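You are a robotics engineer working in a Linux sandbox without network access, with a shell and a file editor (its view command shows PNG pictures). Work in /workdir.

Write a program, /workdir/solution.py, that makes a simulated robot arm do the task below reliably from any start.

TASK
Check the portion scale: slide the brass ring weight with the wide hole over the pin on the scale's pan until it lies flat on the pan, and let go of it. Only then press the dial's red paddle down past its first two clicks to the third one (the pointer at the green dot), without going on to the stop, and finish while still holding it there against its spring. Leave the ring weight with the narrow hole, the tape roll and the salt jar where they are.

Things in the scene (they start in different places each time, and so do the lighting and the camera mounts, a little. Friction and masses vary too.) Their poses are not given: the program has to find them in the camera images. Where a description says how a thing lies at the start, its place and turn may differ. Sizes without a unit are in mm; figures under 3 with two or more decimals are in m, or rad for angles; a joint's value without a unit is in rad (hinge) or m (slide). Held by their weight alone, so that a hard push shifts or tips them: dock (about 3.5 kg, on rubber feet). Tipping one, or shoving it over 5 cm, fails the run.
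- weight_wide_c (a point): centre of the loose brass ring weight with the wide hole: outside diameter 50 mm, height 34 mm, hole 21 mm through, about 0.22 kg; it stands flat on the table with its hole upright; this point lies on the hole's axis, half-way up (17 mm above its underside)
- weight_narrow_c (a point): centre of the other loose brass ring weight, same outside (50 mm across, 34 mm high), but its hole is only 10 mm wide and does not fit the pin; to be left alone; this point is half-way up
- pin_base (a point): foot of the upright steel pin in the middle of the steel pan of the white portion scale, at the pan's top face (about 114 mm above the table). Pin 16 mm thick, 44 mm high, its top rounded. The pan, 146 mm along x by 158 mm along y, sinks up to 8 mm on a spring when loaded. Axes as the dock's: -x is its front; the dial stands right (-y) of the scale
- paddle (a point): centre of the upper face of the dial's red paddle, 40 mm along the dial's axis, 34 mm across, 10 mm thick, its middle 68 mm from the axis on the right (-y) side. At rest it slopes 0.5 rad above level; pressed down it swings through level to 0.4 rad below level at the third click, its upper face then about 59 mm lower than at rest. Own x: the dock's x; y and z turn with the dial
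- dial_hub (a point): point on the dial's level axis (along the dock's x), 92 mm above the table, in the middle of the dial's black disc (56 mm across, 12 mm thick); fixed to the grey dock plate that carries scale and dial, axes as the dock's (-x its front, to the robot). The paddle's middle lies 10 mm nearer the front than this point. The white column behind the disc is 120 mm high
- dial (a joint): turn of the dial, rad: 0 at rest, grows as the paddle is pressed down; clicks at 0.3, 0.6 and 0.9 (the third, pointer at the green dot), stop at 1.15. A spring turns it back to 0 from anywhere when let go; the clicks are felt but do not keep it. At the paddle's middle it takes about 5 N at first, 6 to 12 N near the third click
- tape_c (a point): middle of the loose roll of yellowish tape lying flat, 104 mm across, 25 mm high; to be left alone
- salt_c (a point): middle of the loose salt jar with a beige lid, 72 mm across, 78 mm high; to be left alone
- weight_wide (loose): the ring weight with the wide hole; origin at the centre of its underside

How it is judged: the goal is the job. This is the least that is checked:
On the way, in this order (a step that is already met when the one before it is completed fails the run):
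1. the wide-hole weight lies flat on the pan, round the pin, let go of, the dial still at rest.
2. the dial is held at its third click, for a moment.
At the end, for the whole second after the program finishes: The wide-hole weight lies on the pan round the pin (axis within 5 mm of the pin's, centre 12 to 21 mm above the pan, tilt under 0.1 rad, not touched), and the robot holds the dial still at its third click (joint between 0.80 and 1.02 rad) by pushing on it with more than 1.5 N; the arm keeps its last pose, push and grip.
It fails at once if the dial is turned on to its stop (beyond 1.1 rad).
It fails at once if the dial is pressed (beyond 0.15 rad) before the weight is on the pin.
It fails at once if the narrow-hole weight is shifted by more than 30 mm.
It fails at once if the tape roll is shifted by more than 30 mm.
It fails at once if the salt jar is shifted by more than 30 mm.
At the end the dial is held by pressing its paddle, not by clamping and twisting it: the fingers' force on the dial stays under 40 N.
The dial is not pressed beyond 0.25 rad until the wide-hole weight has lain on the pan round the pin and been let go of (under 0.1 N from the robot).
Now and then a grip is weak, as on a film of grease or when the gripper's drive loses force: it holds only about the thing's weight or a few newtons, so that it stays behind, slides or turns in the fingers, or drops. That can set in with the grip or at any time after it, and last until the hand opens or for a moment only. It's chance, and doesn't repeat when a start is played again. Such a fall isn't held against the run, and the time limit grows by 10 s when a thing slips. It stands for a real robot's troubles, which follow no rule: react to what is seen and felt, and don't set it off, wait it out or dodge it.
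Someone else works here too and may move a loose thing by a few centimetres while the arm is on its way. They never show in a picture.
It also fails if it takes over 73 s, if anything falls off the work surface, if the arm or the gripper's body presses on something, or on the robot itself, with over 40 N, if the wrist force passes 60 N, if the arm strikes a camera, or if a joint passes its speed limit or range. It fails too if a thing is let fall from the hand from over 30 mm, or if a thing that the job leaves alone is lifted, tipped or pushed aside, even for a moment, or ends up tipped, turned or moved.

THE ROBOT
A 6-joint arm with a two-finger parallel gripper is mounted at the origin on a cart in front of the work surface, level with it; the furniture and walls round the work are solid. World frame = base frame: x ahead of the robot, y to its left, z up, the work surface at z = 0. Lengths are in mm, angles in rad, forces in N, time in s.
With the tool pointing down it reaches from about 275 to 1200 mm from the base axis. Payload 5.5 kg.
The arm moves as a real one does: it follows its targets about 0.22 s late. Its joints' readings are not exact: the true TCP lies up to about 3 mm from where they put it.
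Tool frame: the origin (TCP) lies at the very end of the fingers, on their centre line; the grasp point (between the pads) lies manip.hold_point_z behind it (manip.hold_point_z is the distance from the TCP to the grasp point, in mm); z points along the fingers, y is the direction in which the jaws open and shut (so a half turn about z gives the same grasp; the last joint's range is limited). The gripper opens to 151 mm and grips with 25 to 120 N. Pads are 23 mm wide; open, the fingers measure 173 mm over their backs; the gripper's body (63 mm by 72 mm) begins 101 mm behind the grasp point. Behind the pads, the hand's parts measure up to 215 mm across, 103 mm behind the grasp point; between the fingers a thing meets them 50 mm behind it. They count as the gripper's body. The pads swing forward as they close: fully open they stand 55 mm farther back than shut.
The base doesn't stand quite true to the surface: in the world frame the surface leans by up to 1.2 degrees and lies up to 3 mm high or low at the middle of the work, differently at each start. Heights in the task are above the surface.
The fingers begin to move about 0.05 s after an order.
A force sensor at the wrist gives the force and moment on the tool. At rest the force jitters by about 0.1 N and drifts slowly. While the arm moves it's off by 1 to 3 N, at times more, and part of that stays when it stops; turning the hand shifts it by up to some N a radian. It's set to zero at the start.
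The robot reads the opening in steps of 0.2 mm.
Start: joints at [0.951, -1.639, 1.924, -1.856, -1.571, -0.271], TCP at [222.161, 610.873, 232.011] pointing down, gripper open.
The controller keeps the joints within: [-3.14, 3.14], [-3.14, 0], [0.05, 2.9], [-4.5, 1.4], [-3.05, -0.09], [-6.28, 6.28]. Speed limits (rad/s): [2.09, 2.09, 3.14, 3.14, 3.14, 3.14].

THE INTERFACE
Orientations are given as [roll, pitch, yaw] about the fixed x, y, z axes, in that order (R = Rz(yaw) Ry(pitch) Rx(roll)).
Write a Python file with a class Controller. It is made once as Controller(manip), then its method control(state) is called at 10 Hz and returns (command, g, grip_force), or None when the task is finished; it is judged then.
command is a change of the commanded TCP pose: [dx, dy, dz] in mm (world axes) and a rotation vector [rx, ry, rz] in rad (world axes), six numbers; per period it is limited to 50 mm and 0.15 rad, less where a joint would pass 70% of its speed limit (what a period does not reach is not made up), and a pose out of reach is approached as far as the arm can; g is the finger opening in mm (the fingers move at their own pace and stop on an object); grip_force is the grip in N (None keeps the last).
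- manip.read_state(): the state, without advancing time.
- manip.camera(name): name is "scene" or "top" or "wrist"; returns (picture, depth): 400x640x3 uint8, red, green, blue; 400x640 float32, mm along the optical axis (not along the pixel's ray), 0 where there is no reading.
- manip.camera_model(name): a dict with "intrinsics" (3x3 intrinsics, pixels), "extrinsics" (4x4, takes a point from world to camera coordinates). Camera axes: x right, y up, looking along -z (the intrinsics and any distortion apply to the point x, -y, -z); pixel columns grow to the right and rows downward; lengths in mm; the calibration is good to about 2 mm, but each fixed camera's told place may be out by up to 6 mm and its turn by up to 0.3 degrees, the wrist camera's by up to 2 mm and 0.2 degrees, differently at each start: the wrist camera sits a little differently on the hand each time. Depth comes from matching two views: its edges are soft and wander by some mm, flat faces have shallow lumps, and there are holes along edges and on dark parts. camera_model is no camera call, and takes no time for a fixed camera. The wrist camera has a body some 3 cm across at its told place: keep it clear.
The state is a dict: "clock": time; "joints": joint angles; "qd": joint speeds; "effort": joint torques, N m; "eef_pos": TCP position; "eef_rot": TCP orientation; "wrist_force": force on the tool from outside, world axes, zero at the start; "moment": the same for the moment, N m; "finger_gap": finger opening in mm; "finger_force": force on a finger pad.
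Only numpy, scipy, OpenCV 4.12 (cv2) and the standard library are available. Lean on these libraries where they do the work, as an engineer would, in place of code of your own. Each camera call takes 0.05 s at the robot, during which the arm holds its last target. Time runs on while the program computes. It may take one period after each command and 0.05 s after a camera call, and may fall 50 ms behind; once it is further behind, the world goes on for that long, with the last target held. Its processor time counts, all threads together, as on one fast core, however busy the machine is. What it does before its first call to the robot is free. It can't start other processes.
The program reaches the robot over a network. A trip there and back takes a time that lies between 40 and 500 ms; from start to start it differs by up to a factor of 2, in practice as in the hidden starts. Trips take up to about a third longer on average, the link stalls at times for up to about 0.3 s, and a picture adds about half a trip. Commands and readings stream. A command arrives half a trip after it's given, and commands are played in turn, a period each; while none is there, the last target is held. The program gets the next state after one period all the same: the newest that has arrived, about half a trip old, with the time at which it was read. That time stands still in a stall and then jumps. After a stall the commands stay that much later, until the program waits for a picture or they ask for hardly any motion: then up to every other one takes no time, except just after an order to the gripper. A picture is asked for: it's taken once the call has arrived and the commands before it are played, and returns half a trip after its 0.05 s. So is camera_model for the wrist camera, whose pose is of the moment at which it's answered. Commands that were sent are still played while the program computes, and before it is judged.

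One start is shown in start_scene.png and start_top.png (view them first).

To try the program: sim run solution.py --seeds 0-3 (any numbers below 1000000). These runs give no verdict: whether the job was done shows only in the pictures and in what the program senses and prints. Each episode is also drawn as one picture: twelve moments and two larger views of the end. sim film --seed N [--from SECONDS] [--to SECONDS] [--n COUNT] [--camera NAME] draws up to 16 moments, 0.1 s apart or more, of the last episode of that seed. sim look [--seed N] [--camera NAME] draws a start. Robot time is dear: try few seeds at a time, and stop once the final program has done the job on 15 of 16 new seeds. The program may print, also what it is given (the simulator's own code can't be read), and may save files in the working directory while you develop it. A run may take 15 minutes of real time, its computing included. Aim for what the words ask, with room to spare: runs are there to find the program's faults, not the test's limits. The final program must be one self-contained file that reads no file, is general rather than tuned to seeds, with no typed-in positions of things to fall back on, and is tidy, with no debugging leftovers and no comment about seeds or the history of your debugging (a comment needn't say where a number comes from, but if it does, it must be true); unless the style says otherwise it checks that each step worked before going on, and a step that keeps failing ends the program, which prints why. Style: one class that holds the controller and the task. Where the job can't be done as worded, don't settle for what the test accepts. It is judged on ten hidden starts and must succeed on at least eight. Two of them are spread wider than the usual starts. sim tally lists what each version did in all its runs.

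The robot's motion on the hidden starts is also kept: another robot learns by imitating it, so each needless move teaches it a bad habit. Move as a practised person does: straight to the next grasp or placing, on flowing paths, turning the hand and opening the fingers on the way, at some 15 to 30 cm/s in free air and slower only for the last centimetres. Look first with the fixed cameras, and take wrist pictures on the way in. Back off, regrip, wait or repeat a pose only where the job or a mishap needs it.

View /workdir/start_scene.png

View /workdir/start_top.png

```bash
cd /workdir; ls -la; sim --help; sim run --help; sim look --help; sim film --help; nproc; python3 -c "import matplotlib; print(matplotlib.__version__)"
```

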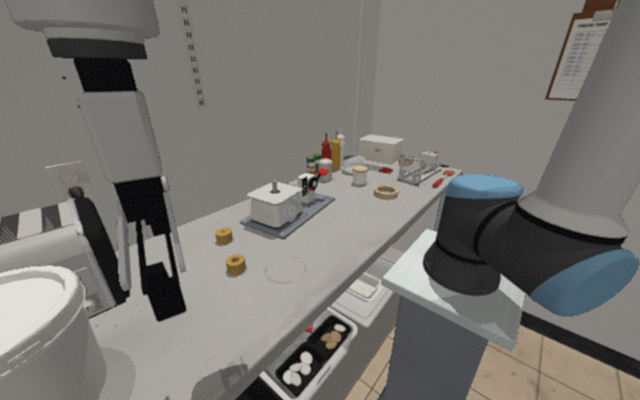

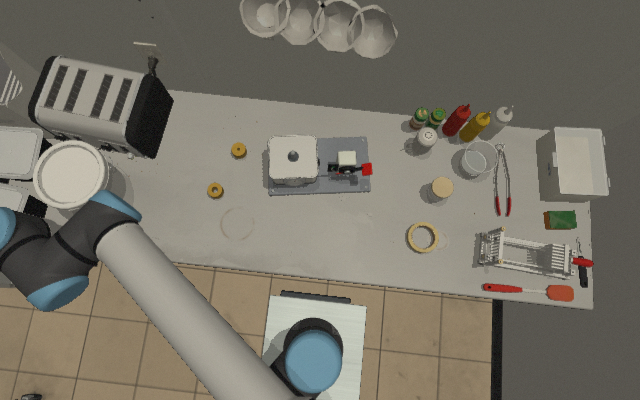

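```text
total 760
drwxr-xr-x  3 agent agent   4096 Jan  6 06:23 .
drwxr-xr-x 23 root  root    4096 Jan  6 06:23 ..
drwxr-xr-x  2 agent agent   4096 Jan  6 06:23 pics
-rw-r--r--  1 agent agent 376651 Jan  1  1970 start_scene.png
-rw-r--r--  1 agent agent 386594 Jan  1  1970 start_top.png
usage: sim [-h] {run,look,film,tally} ...

positional arguments:
  {run,look,film,tally}

options:
  -h, --help            show this help message and exit
usage: sim run [-h] [--seeds SEEDS] [--film] program

positional arguments:
  program

options:
  -h, --help     show this help message and exit
  --seeds SEEDS
  --film
usage: sim look [-h] [--seed SEED] [--camera CAMERA]

options:
  -h, --help       show this help message and exit
  --seed SEED
  --camera CAMERA
usage: sim film [-h] [--seed SEED] [--from START] [--to STOP] [--n N]
                [--camera CAMERA]

options:
  -h, --help       show this help message and exit
  --seed SEED
  --from START
  --to STOP
  --n N
  --camera CAMERA
4
Traceback (most recent call last):
  File "<string>", line 1, in <module>
    import matplotlib; print(matplotlib.__version__)
    ^^^^^^^^^^^^^^^^^
ModuleNotFoundError: No module named 'matplotlib'
```

```bash
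cd /workdir; mkdir -p data; for s in 1 2 3 4 5 6; do sim look --seed $s --camera top; done; sim look --seed 1 --camera wrist; ls pics; python3 -c "import cv2,scipy,numpy;print(cv2.__version__,scipy.__version__,numpy.__version__)"; sim tally
```

```text
picture: /workdir/pics/look_1.png
picture: /workdir/pics/look_2.png
picture: /workdir/pics/look_3.png
picture: /workdir/pics/look_4.png
picture: /workdir/pics/look_5.png
picture: /workdir/pics/look_6.png
picture: /workdir/pics/look_7.png
look_1.png
look_2.png
look_3.png
look_4.png
look_5.png
look_6.png
look_7.png
4.12.0 1.16.1 2.3.5
no runs yet
```

```bash
cd /workdir; python3 -c "
import cv2,numpy as np
I=[cv2.imread(f'pics/look_{i}.png') for i in range(1,8)]
print([i.shape for i in I])
cv2.imwrite('data/m.png',np.vstack([np.hstack(I[0:2]),np.hstack(I[2:4]),np.hstack(I[4:6])]))"
```

View /workdir/data/m.png

View /workdir/pics/look_7.png

```text
[(400, 640, 3), (400, 640, 3), (400, 640, 3), (400, 640, 3), (400, 640, 3), (400, 640, 3), (400, 640, 3)]
```

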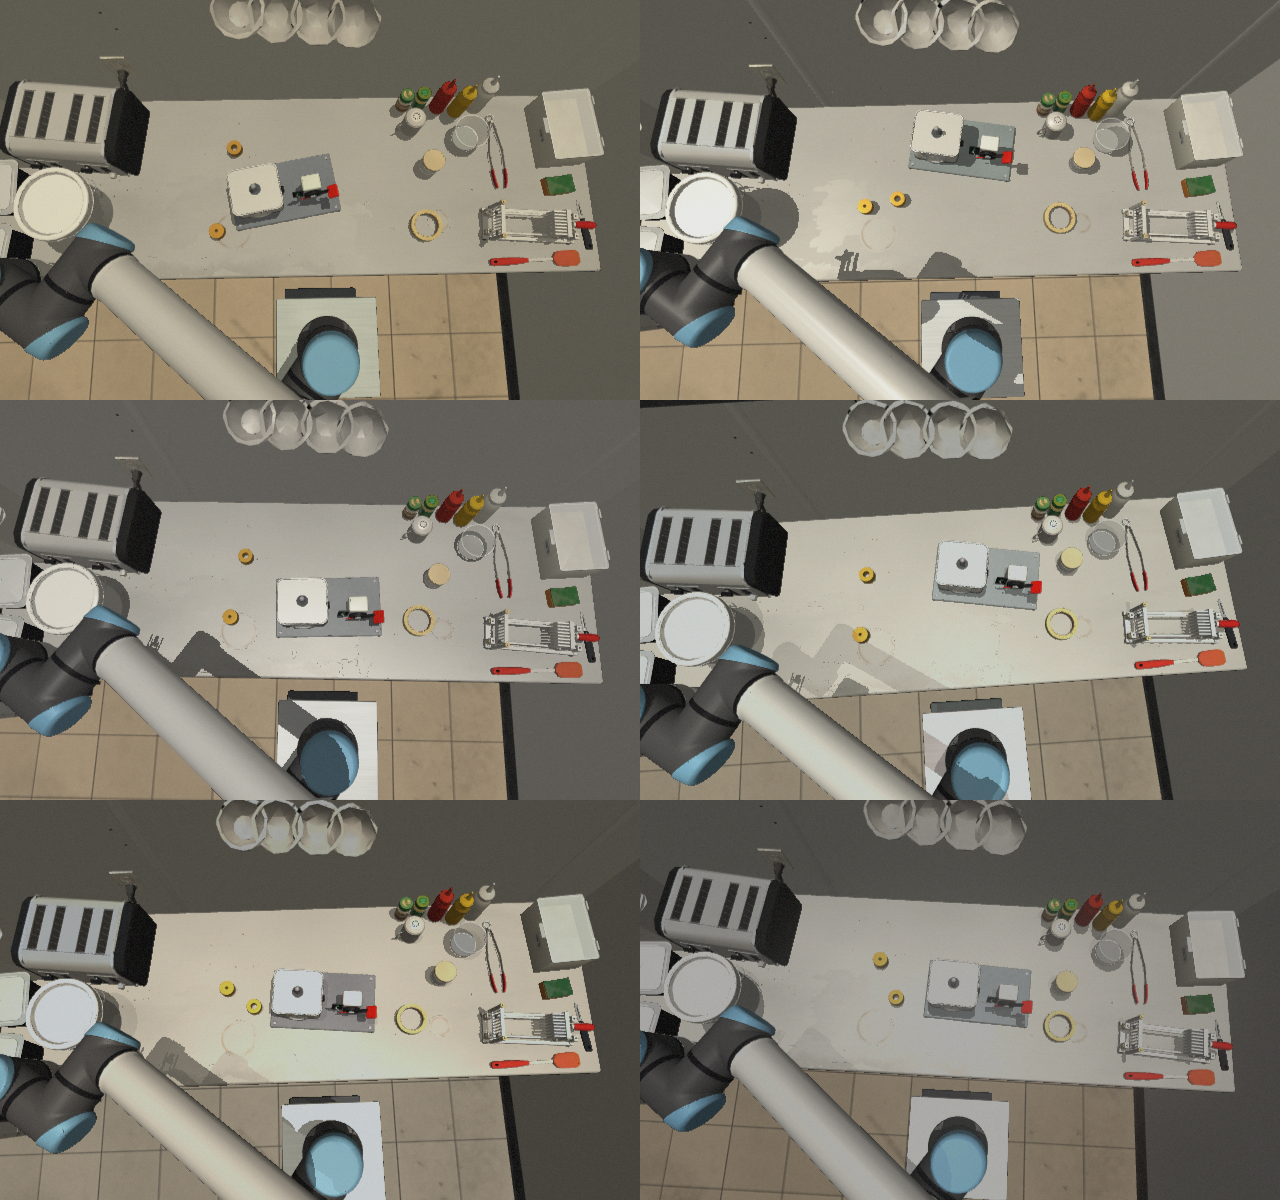

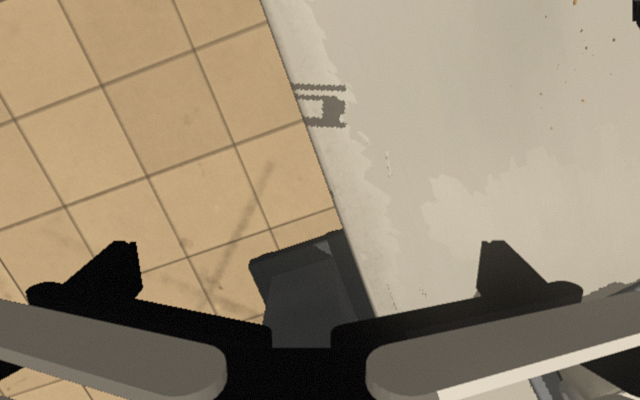

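```bash
cd /workdir; cat > probe0.py <<'E'
import numpy as np, pickle, time, os
class Controller:
    def __init__(s, manip):
        s.m=manip
        print([a for a in dir(manip) if not a.startswith('_')], manip.hold_point_z)
    def control(s, st):
        d={'st':st}
        print(st)
        for n in ('top','scene','wrist'):
            d[n]=(*s.m.camera(n), s.m.camera_model(n))
            print(n, s.m.read_state()['clock'], d[n][2])
        k=len([f for f in os.listdir('/workdir/data') if f.startswith('p0_')])
        pickle.dump(d,open(f'/workdir/data/p0_{k}.pkl','wb'))
        return None
E
sim run probe0.py --seeds 1; sim run probe0.py --seeds 2-12 | grep -v -e '^ ' -e '^{' | cut -c1-100 | tail -20; ls data
```

```text
seed 1: ran (2.53 s)
  peaks (forces smoothed over 0.04 s; joint_speed as a share of its limit): {'wrist_N': 0.03, 'joint_speed': 0.0}
  printed:
    ['Unreachable', 'camera', 'camera_model', 'hold_point_z', 'read_state'] 18.0
    {'clock': 0.0, 'joints': array([ 0.95100166, -1.63869584,  1.92420173, -1.8563062 , -1.57079835,
           -0.27099593]), 'qd': array([-8.44256359e-05,  3.46477118e-04, -1.52945044e-03,  3.16355840e-04,
            6.53968002e-05,  9.49599807e-04]), 'effort': array([-8.89560385e-01, -3.90887549e+01, -4.73829084e+01, -4.57601447e+00,
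           -4.62482395e-02,  6.75575957e-03]), 'eef_pos': array([222.16077271, 610.87465374, 232.00785277]), 'eef_rot': array([ 3.14158964e+00, -3.29267434e-06,  1.22199759e+00]), 'wrist_force': array([0., 0., 0.]), 'moment': array([0.01098882, 0.00732546, 0.00414071]), 'finger_force': 0.0, 'finger_gap': 150.72}
    top 0.25 {'intrinsics': array([[421.53421733,   0.        , 312.4463879 ],
           [  0.        , 421.53421733, 198.34555517],
           [  0.        ,   0.        ,   1.        ]]), 'extrinsics': array([[-1.89023141e-02, -9.99810873e-01,  4.57395048e-03,
             5.26360160e+01],
           [ 9.84330843e-01, -1.78070903e-02,  1.75430039e-01,
            -4.60963738e+02],
           [-1.75315412e-01,  7.81831424e-03,  9.84481275e-01,
            -1.32453283e+03],
           [ 0.00000000e+00,  0.00000000e+00,  0.00000000e+00,
             1.00000000e+00]])}
    scene 0.5833 {'intrinsics': array([[267.449536  ,   0.        , 321.91374416],
           [  0.        , 267.449536  , 198.12520219],
           [  0.        ,   0.        ,   1.        ]]), 'extrinsics': array([[-7.50403791e-01, -6.60924831e-01,  8.51581183e-03,
             4.11179093e+02],
           [ 2.83032633e-01, -3.09654804e-01,  9.07748000e-01,
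            -2.03496272e+02],
           [-5.97316231e-01,  6.83587793e-01,  4.19429434e-01,
            -6.79369863e+02],
           [ 0.00000000e+00,  0.00000000e+00,  0.00000000e+00,
             1.00000000e+00]])}
    wrist 1.1333 {'intrinsics': array([[417.77135543,   0.        , 322.80843514],
           [  0.        , 417.77135543, 201.06406317],
           [  0.        ,   0.        ,   1.        ]]), 'extrinsics': array([[ 9.40059433e-01, -3.41010647e-01, -1.62998991e-05,
            -5.55651367e+00],
           [ 3.23759551e-01,  8.92518577e-01, -3.13990992e-01,
            -5.54882424e+02],
           [ 1.07088819e-01,  2.95164916e-01,  9.49425962e-01,
            -6.61877145e+02],
           [ 0.00000000e+00,  0.00000000e+00,  0.00000000e+00,
             1.00000000e+00]])}
1 run
seed 2: ran (2.63 s)
seed 3: ran (2.14 s)
seed 4: ran (2.53 s)
seed 5: ran (2.55 s)
seed 6: ran (2.21 s)
seed 7: ran (2.33 s)
seed 8: ran (2.3 s)
seed 9: ran (2.07 s)
seed 10: ran (2.22 s)
seed 11: ran (2.36 s)
seed 12: ran (2.58 s)
11 run
m.png
p0_0.pkl
p0_1.pkl
p0_10.pkl
p0_11.pkl
p0_2.pkl
p0_3.pkl
p0_4.pkl
p0_5.pkl
p0_6.pkl
p0_7.pkl
p0_8.pkl
p0_9.pkl
```

```bash
cd /workdir; cat > util.py <<'E'
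import numpy as np, cv2, pickle
def cloud(dep,m):
    K=m['intrinsics'];E=np.linalg.inv(m['extrinsics'])
    v,u=np.mgrid[:400,:640]
    P=np.stack([(u-K[0,2])/K[0,0]*dep,-(v-K[1,2])/K[1,1]*dep,-dep],-1)
    return P@E[:3,:3].T+E[:3,3]
def hmap(z,dep,lo,hi):
    c=cv2.applyColorMap(np.clip((z-lo)/(hi-lo)*255,0,255).astype(np.uint8),cv2.COLORMAP_TURBO);c[dep==0]=0;return c
E
python3 -c "
from util import *
from scipy.spatial.transform import Rotation as R
rows=[]
for k in range(12):
    d=pickle.load(open(f'data/p0_{k}.pkl','rb'))
    st=d['st'];T=np.eye(4);T[:3,:3]=R.from_euler('xyz',st['eef_rot']).as_matrix();T[:3,3]=st['eef_pos']
    C=np.linalg.inv(T)@np.linalg.inv(d['wrist'][2]['extrinsics'])
    print(C[:3,3].round(2),C[:3,2].round(3),C[:3,0].round(3),np.linalg.inv(d['top'][2]['extrinsics'])[:3,3].round(),d['wrist'][2]['intrinsics'][[0,0,1],[0,2,2]].round(1),list(d['top'][2]))
    if k<3:
        im,dep,m=d['top'];P=cloud(dep,m)
        s=np.s_[90:270,170:470]
        rows.append(cv2.resize(np.hstack([im[s][...,::-1],hmap(P[...,2],dep,-20,170)[s]]),None,fx=2.6,fy=2.6,interpolation=cv2.INTER_NEAREST))
cv2.imwrite('data/m.png',np.vstack(rows))
"
```

View /workdir/data/m.png

```text
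[  84.63    4.97 -222.17] [ 0.314 -0.    -0.949] [0.001 1.    0.   ] [ 223.   55. 1385.] [417.8 322.8 201.1] ['intrinsics', 'extrinsics']
[  84.63    4.97 -222.16] [ 0.314 -0.    -0.949] [0.001 1.    0.   ] [ 173.   37. 1396.] [417.8 322.8 201.1] ['intrinsics', 'extrinsics']
[  84.63    4.97 -222.17] [ 0.314 -0.    -0.949] [0.001 1.    0.   ] [ 181.   26. 1408.] [417.8 322.8 201.1] ['intrinsics', 'extrinsics']
[  84.63    4.97 -222.16] [ 0.314 -0.    -0.949] [0.001 1.    0.   ] [ 177.   27. 1406.] [417.8 322.8 201.1] ['intrinsics', 'extrinsics']
[  84.63    4.97 -222.17] [ 0.314 -0.    -0.949] [0.001 1.    0.   ] [ 218.   56. 1383.] [417.8 322.8 201.1] ['intrinsics', 'extrinsics']
[  84.63    4.96 -222.16] [ 0.314 -0.    -0.949] [0.001 1.    0.   ] [ 204.   28. 1414.] [417.8 322.8 201.1] ['intrinsics', 'extrinsics']
[  84.63    4.96 -222.16] [ 0.314 -0.    -0.949] [0.001 1.    0.   ] [ 188.   40. 1376.] [417.8 322.8 201.1] ['intrinsics', 'extrinsics']
[  84.64    4.97 -222.17] [ 0.314 -0.    -0.949] [0.001 1.    0.   ] [ 193.   57. 1407.] [417.8 322.8 201.1] ['intrinsics', 'extrinsics']
[  84.63    4.96 -222.15] [ 0.314 -0.    -0.949] [0.001 1.    0.   ] [ 185.   60. 1401.] [417.8 322.8 201.1] ['intrinsics', 'extrinsics']
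[  84.63    4.97 -222.18] [ 0.314 -0.    -0.949] [0.001 1.    0.   ] [ 208.   37. 1416.] [417.8 322.8 201.1] ['intrinsics', 'extrinsics']
[  84.62    4.97 -222.15] [ 0.314 -0.    -0.949] [0.001 1.    0.   ] [ 166.   59. 1373.] [417.8 322.8 201.1] ['intrinsics', 'extrinsics']
[  84.63    4.97 -222.16] [ 0.314 -0.    -0.949] [0.001 1.    0.   ] [ 162.   57. 1407.] [417.8 322.8 201.1] ['intrinsics', 'extrinsics']
```

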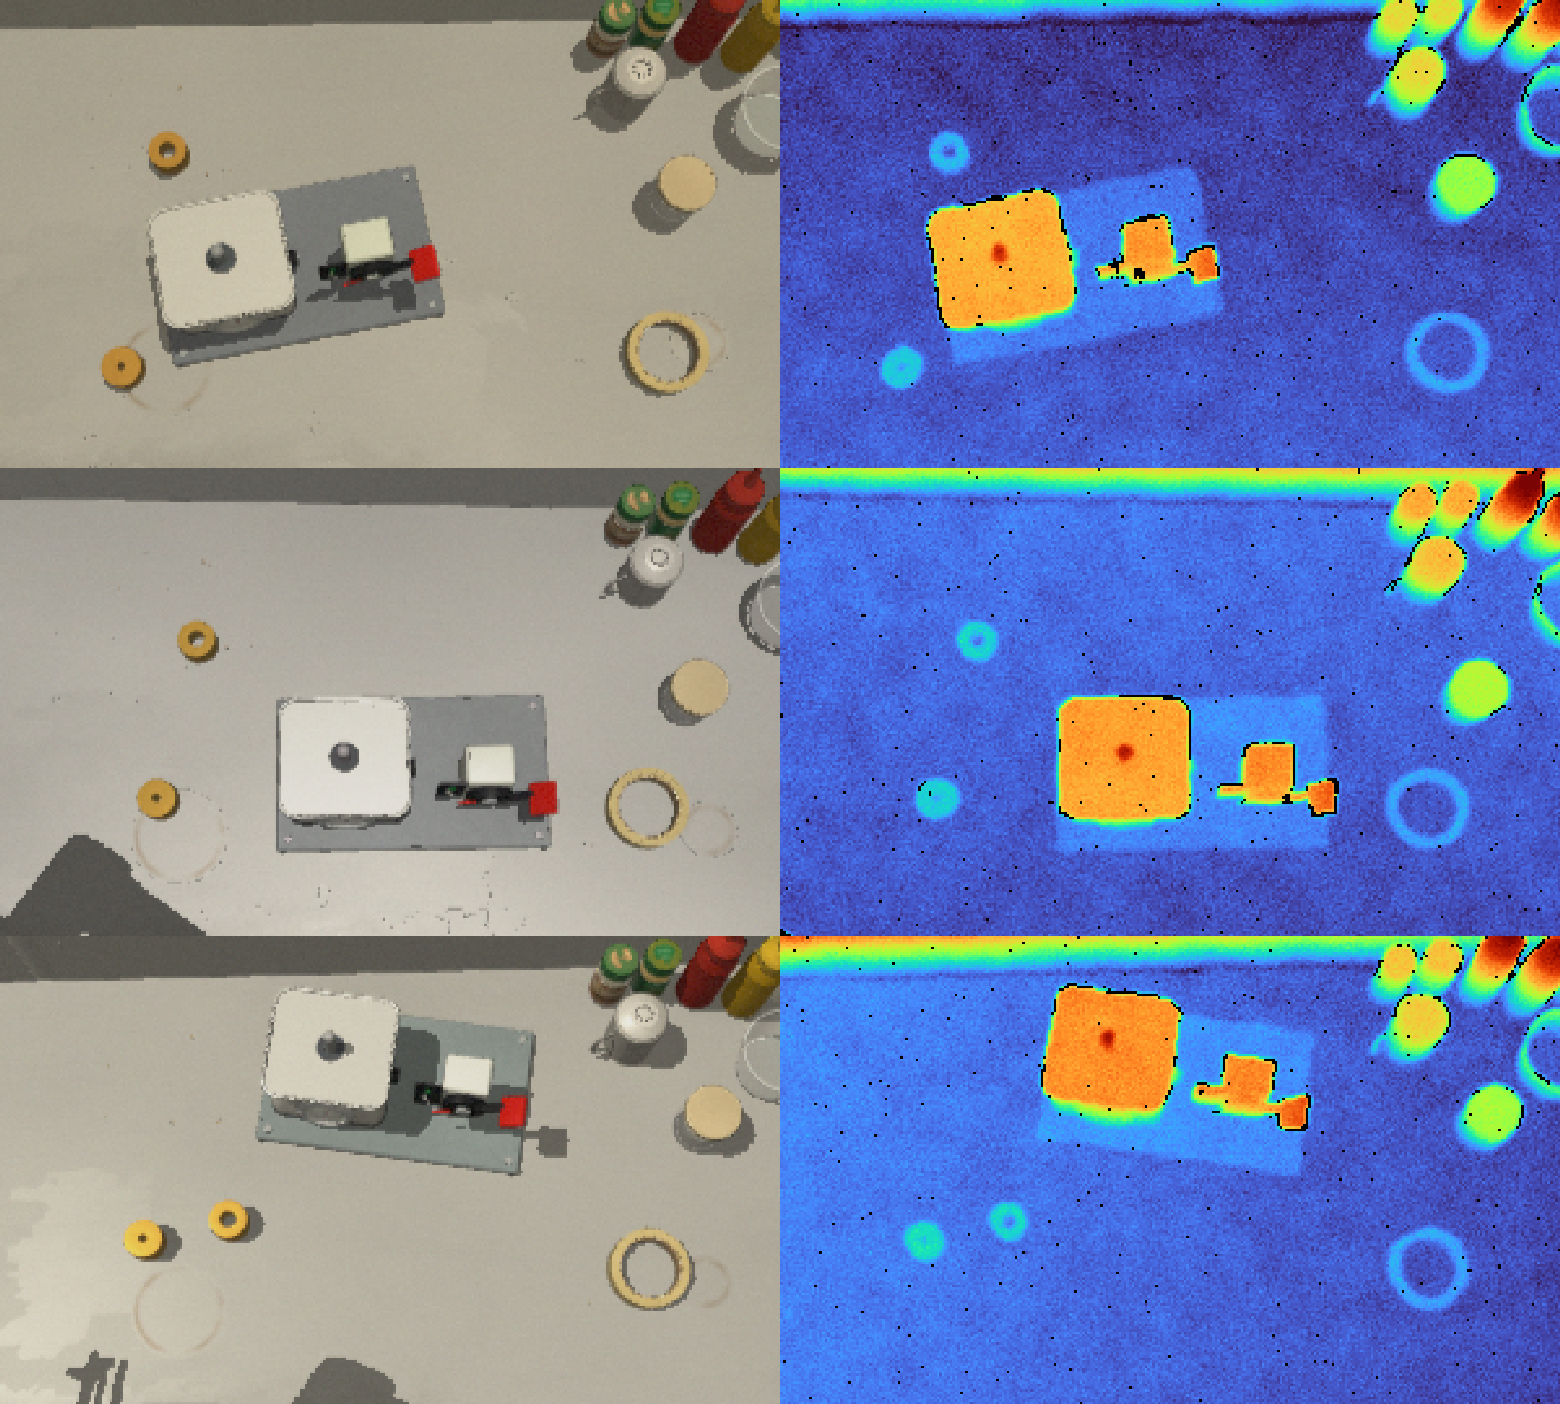

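```bash
cd /workdir; cat > t1.py <<'E'
from util import *
def plane(P):
    keep=np.abs(P[:,2])<20
    for tol in (12,7,5,5):
        c=np.linalg.lstsq(np.c_[P[keep,:2],np.ones(keep.sum())],P[keep,2],rcond=None)[0]
        keep=np.abs(P[:,2]-P[:,:2]@c[:2]-c[2])<tol
    return c
for k in range(12):
    d=pickle.load(open(f'data/p0_{k}.pkl','rb'))
    im,dep,m=d['top'];P=cloud(dep,m)
    ok=(dep>0)&(P[...,0]>300)&(P[...,0]<850)&(np.abs(P[...,1])<550)
    c=plane(P[ok]);h=P[...,2]-P[...,:2]@c[:2]-c[2]
    hsv=cv2.cvtColor(im,cv2.COLOR_RGB2HSV)
    tb=P[ok&(np.abs(h)<5)]
    print(k,'plane',np.degrees(c[:2]).round(2),(c@[550,0,1]).round(1),'tablehsv',np.median(hsv[ok&(np.abs(h)<5)],0), np.percentile(tb[:,0],[.5,99.5]).round())
    n,l,s,_=cv2.connectedComponentsWithStats((ok&(h>22)&(h<45)).astype(np.uint8))
    for i in range(1,n):
        if s[i,4]>100 and s[i,2]<22 and s[i,3]<22:
            q=l==i;print('   ring',P[q].mean(0).round(1),s[i,4],np.median(h[q]).round(1),np.median(hsv[q],0))
    n,l,s,_=cv2.connectedComponentsWithStats((ok&(h>104)&(h<126)).astype(np.uint8))
    i=1+np.argmax(s[1:,4]);q=l==i
    r=cv2.minAreaRect(P[q][:,:2].astype(np.float32));print('   pan',np.round(r[0],1),np.round(r[1],1),round(r[2],1),np.median(h[q]).round(1))
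    red=ok&((hsv[...,0]<8)|(hsv[...,0]>172))&(hsv[...,1]>150)&(h>105)&(h<150)&(np.linalg.norm(P[...,:2]-r[0],axis=-1)<300)
    n,l,s,_=cv2.connectedComponentsWithStats(red.astype(np.uint8))
    i=1+np.argmax(s[1:,4]);q=l==i;p=P[q].mean(0);a=np.radians((r[2]+45)%90-45)
    dd=p[:2]-r[0];print('   pad',p.round(1),h[q].mean().round(1),s[1:,4],np.round([dd@[np.cos(a),np.sin(a)],dd@[-np.sin(a),np.cos(a)]],1),np.median(hsv[q],0))
E
python3 t1.py
```

```text
0 plane [-1.11  0.13] -5.2 tablehsv [ 22.  39. 170.] [302. 835.]
   ring [640.9 302.4  24.2] 146 30.5 [ 18.  176.  179.5]
   ring [363.8 356.   30.5] 178 31.9 [ 18.  177.  185.5]
   pan [482.5 223.1] [145.  157.9] 10.0 113.7
   pad [468.9 -16.7 122.9] 126.6 [98] [ -55.2 -233.8] [  2. 225. 180.]
1 plane [0.94 0.11] 2.1 tablehsv [ 21.  20. 174.] [302. 838.]
   ring [621.3 279.9  34.6] 144 30.9 [ 20. 167. 180.]
   ring [411.5 319.4  32.9] 187 33.3 [ 20. 168. 188.]
   pan [450.6  81.1] [144.2 151.6] 1.1 113.3
   pad [ 405.8 -153.9  124.6] 125.2 [99] [ -49.5 -234.1] [  1. 220. 172.]
2 plane [0.27 0.9 ] 2.7 tablehsv [ 22.  29. 181.] [302. 843.]
   ring [484.5 233.7  36.7] 116 30.5 [ 21. 171. 229.]
   ring [461.3 340.8  39.3] 161 32.2 [ 22. 169. 232.]
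   pan [684.6  93.5] [155.6 150. ] 80.9 113.9
   pad [ 589.4 -128.6  128.2] 127.4 [99] [ -58.9 -234.4] [  2. 217. 198.]
3 plane [-0.16  0.95] -6.3 tablehsv [ 21.  36. 196.] [302. 838.]
   ring [536.8 331.2  31.6] 147 32.7 [ 26. 166. 199.]
   ring [471.9 243.8  28.8] 125 31.2 [ 27. 163. 198.]
   pan [497.5  93. ] [159.4 147.2] 82.8 113.5
   pad [ 419.6 -137.1  117.6] 125.9 [111] [ -48.6 -238. ] [  2. 228. 190.]
4 plane [-0.91 -0.19] -3.6 tablehsv [ 24.  25. 193.] [302. 834.]
   ring [605.6 320.2  25.4] 152 31.1 [ 23. 170. 201.]
   ring [403.1 344.2  28.4] 173 31.3 [ 23. 170. 202.]
   pan [595.1   1.5] [156.3 144.8] 80.9 112.7
   pad [ 501.1 -218.7  123.4] 125.4 [104] [ -58.1 -232.3] [  2. 228. 199.]
5 plane [-0.79  0.04] 7.3 tablehsv [ 23.  18. 167.] [302. 838.]
   ring [593.2 294.   38.7] 153 32.6 [ 22. 141. 172.]
   ring [468.4 228.   38.7] 128 30.2 [ 23. 139. 172.]
   pan [509.8  40.3] [158.  148.1] 86.6 113.3
   pad [ 441.8 -191.7  136.3] 127.6 [104] [ -54.4 -235.6] [  1. 172. 164.]
6 plane [0.75 0.98] 3.3 tablehsv [ 23.  23. 163.] [302. 841.]
   ring [610.5 314.1  40.5] 148 31.2 [ 22. 167. 187.]
   ring [379.8 330.3  37.3] 180 30.8 [ 24. 163. 188.]
   pan [490.8  24.1] [156.7 144.1] 83.5 113.5
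   pad [ 409.8 -202.3  125.3] 127.2 [109] [ -55.  -234.1] [  2. 225. 173.]
7 plane [-0.81 -0.47] -0.6 tablehsv [ 23.  26. 190.] [302. 846.]
   ring [531.5 282.4  29.1] 162 32.1 [ 22. 170. 202.]
   ring [495.  357.2  28.9] 125 32.2 [ 22. 170. 201.]
   pan [507.3  21.6] [145.6 159. ] 5.6 113.7
   pad [ 478.1 -215.6  128.3] 126.1 [102] [ -52.4 -233.1] [  1.  223.5 160. ]
8 plane [-0.52 -0.07] 1.6 tablehsv [ 21.  44. 203.] [302. 838.]
   ring [542.4 284.1  33.6] 169 32.6 [ 21. 178. 205.]
   ring [371.2 282.1  33.7] 147 31.1 [ 24. 171. 205.]
   pan [589.5  93.7] [147.3 155.1] 7.0 113.1
   pad [ 558.1 -143.8  128.7] 127.0 [98] [ -60.  -231.9] [  2. 230. 207.]
9 plane [-0.83  0.66] -2.5 tablehsv [ 20.  31. 177.] [302. 840.]
   ring [541.  297.1  31.8] 146 31.0 [ 19. 162. 213.]
   ring [400.2 323.6  37.1] 175 34.2 [ 19. 162. 217.]
   pan [596.2  88.3] [158.2 147.1] 80.6 114.2
   pad [ 506.5 -136.1  123.1] 126.5 [103] [ -51.7 -236.1] [  1. 188. 174.]
10 plane [ 0.13 -0.42] -4.4 tablehsv [ 21.  23. 165.] [302. 832.]
   ring [601.7 297.9  25.7] 181 32.8 [ 20. 173. 190.]
   ring [405.1 279.   24.9] 152 32.4 [ 20. 172. 184.]
   pan [518.2 -34. ] [157.4 151.5] 81.1 114.0
   pad [ 421.4 -253.7  122.6] 125.5 [115] [ -61.7 -231.9] [  2. 205. 196.]
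11 plane [ 0.86 -0.43] 4.4 tablehsv [ 24.  20. 185.] [302. 838.]
   ring [545.1 411.   32.3] 135 31.3 [ 21. 165. 212.]
   ring [427.1 262.7  30.4] 143 30.2 [ 23. 158. 213.]
   pan [649.1  34. ] [157.4 149.5] 82.4 113.8
   pad [ 560.  -187.9  132.9] 127.0 [89] [ -59.  -231.7] [  1. 222. 165.]
```

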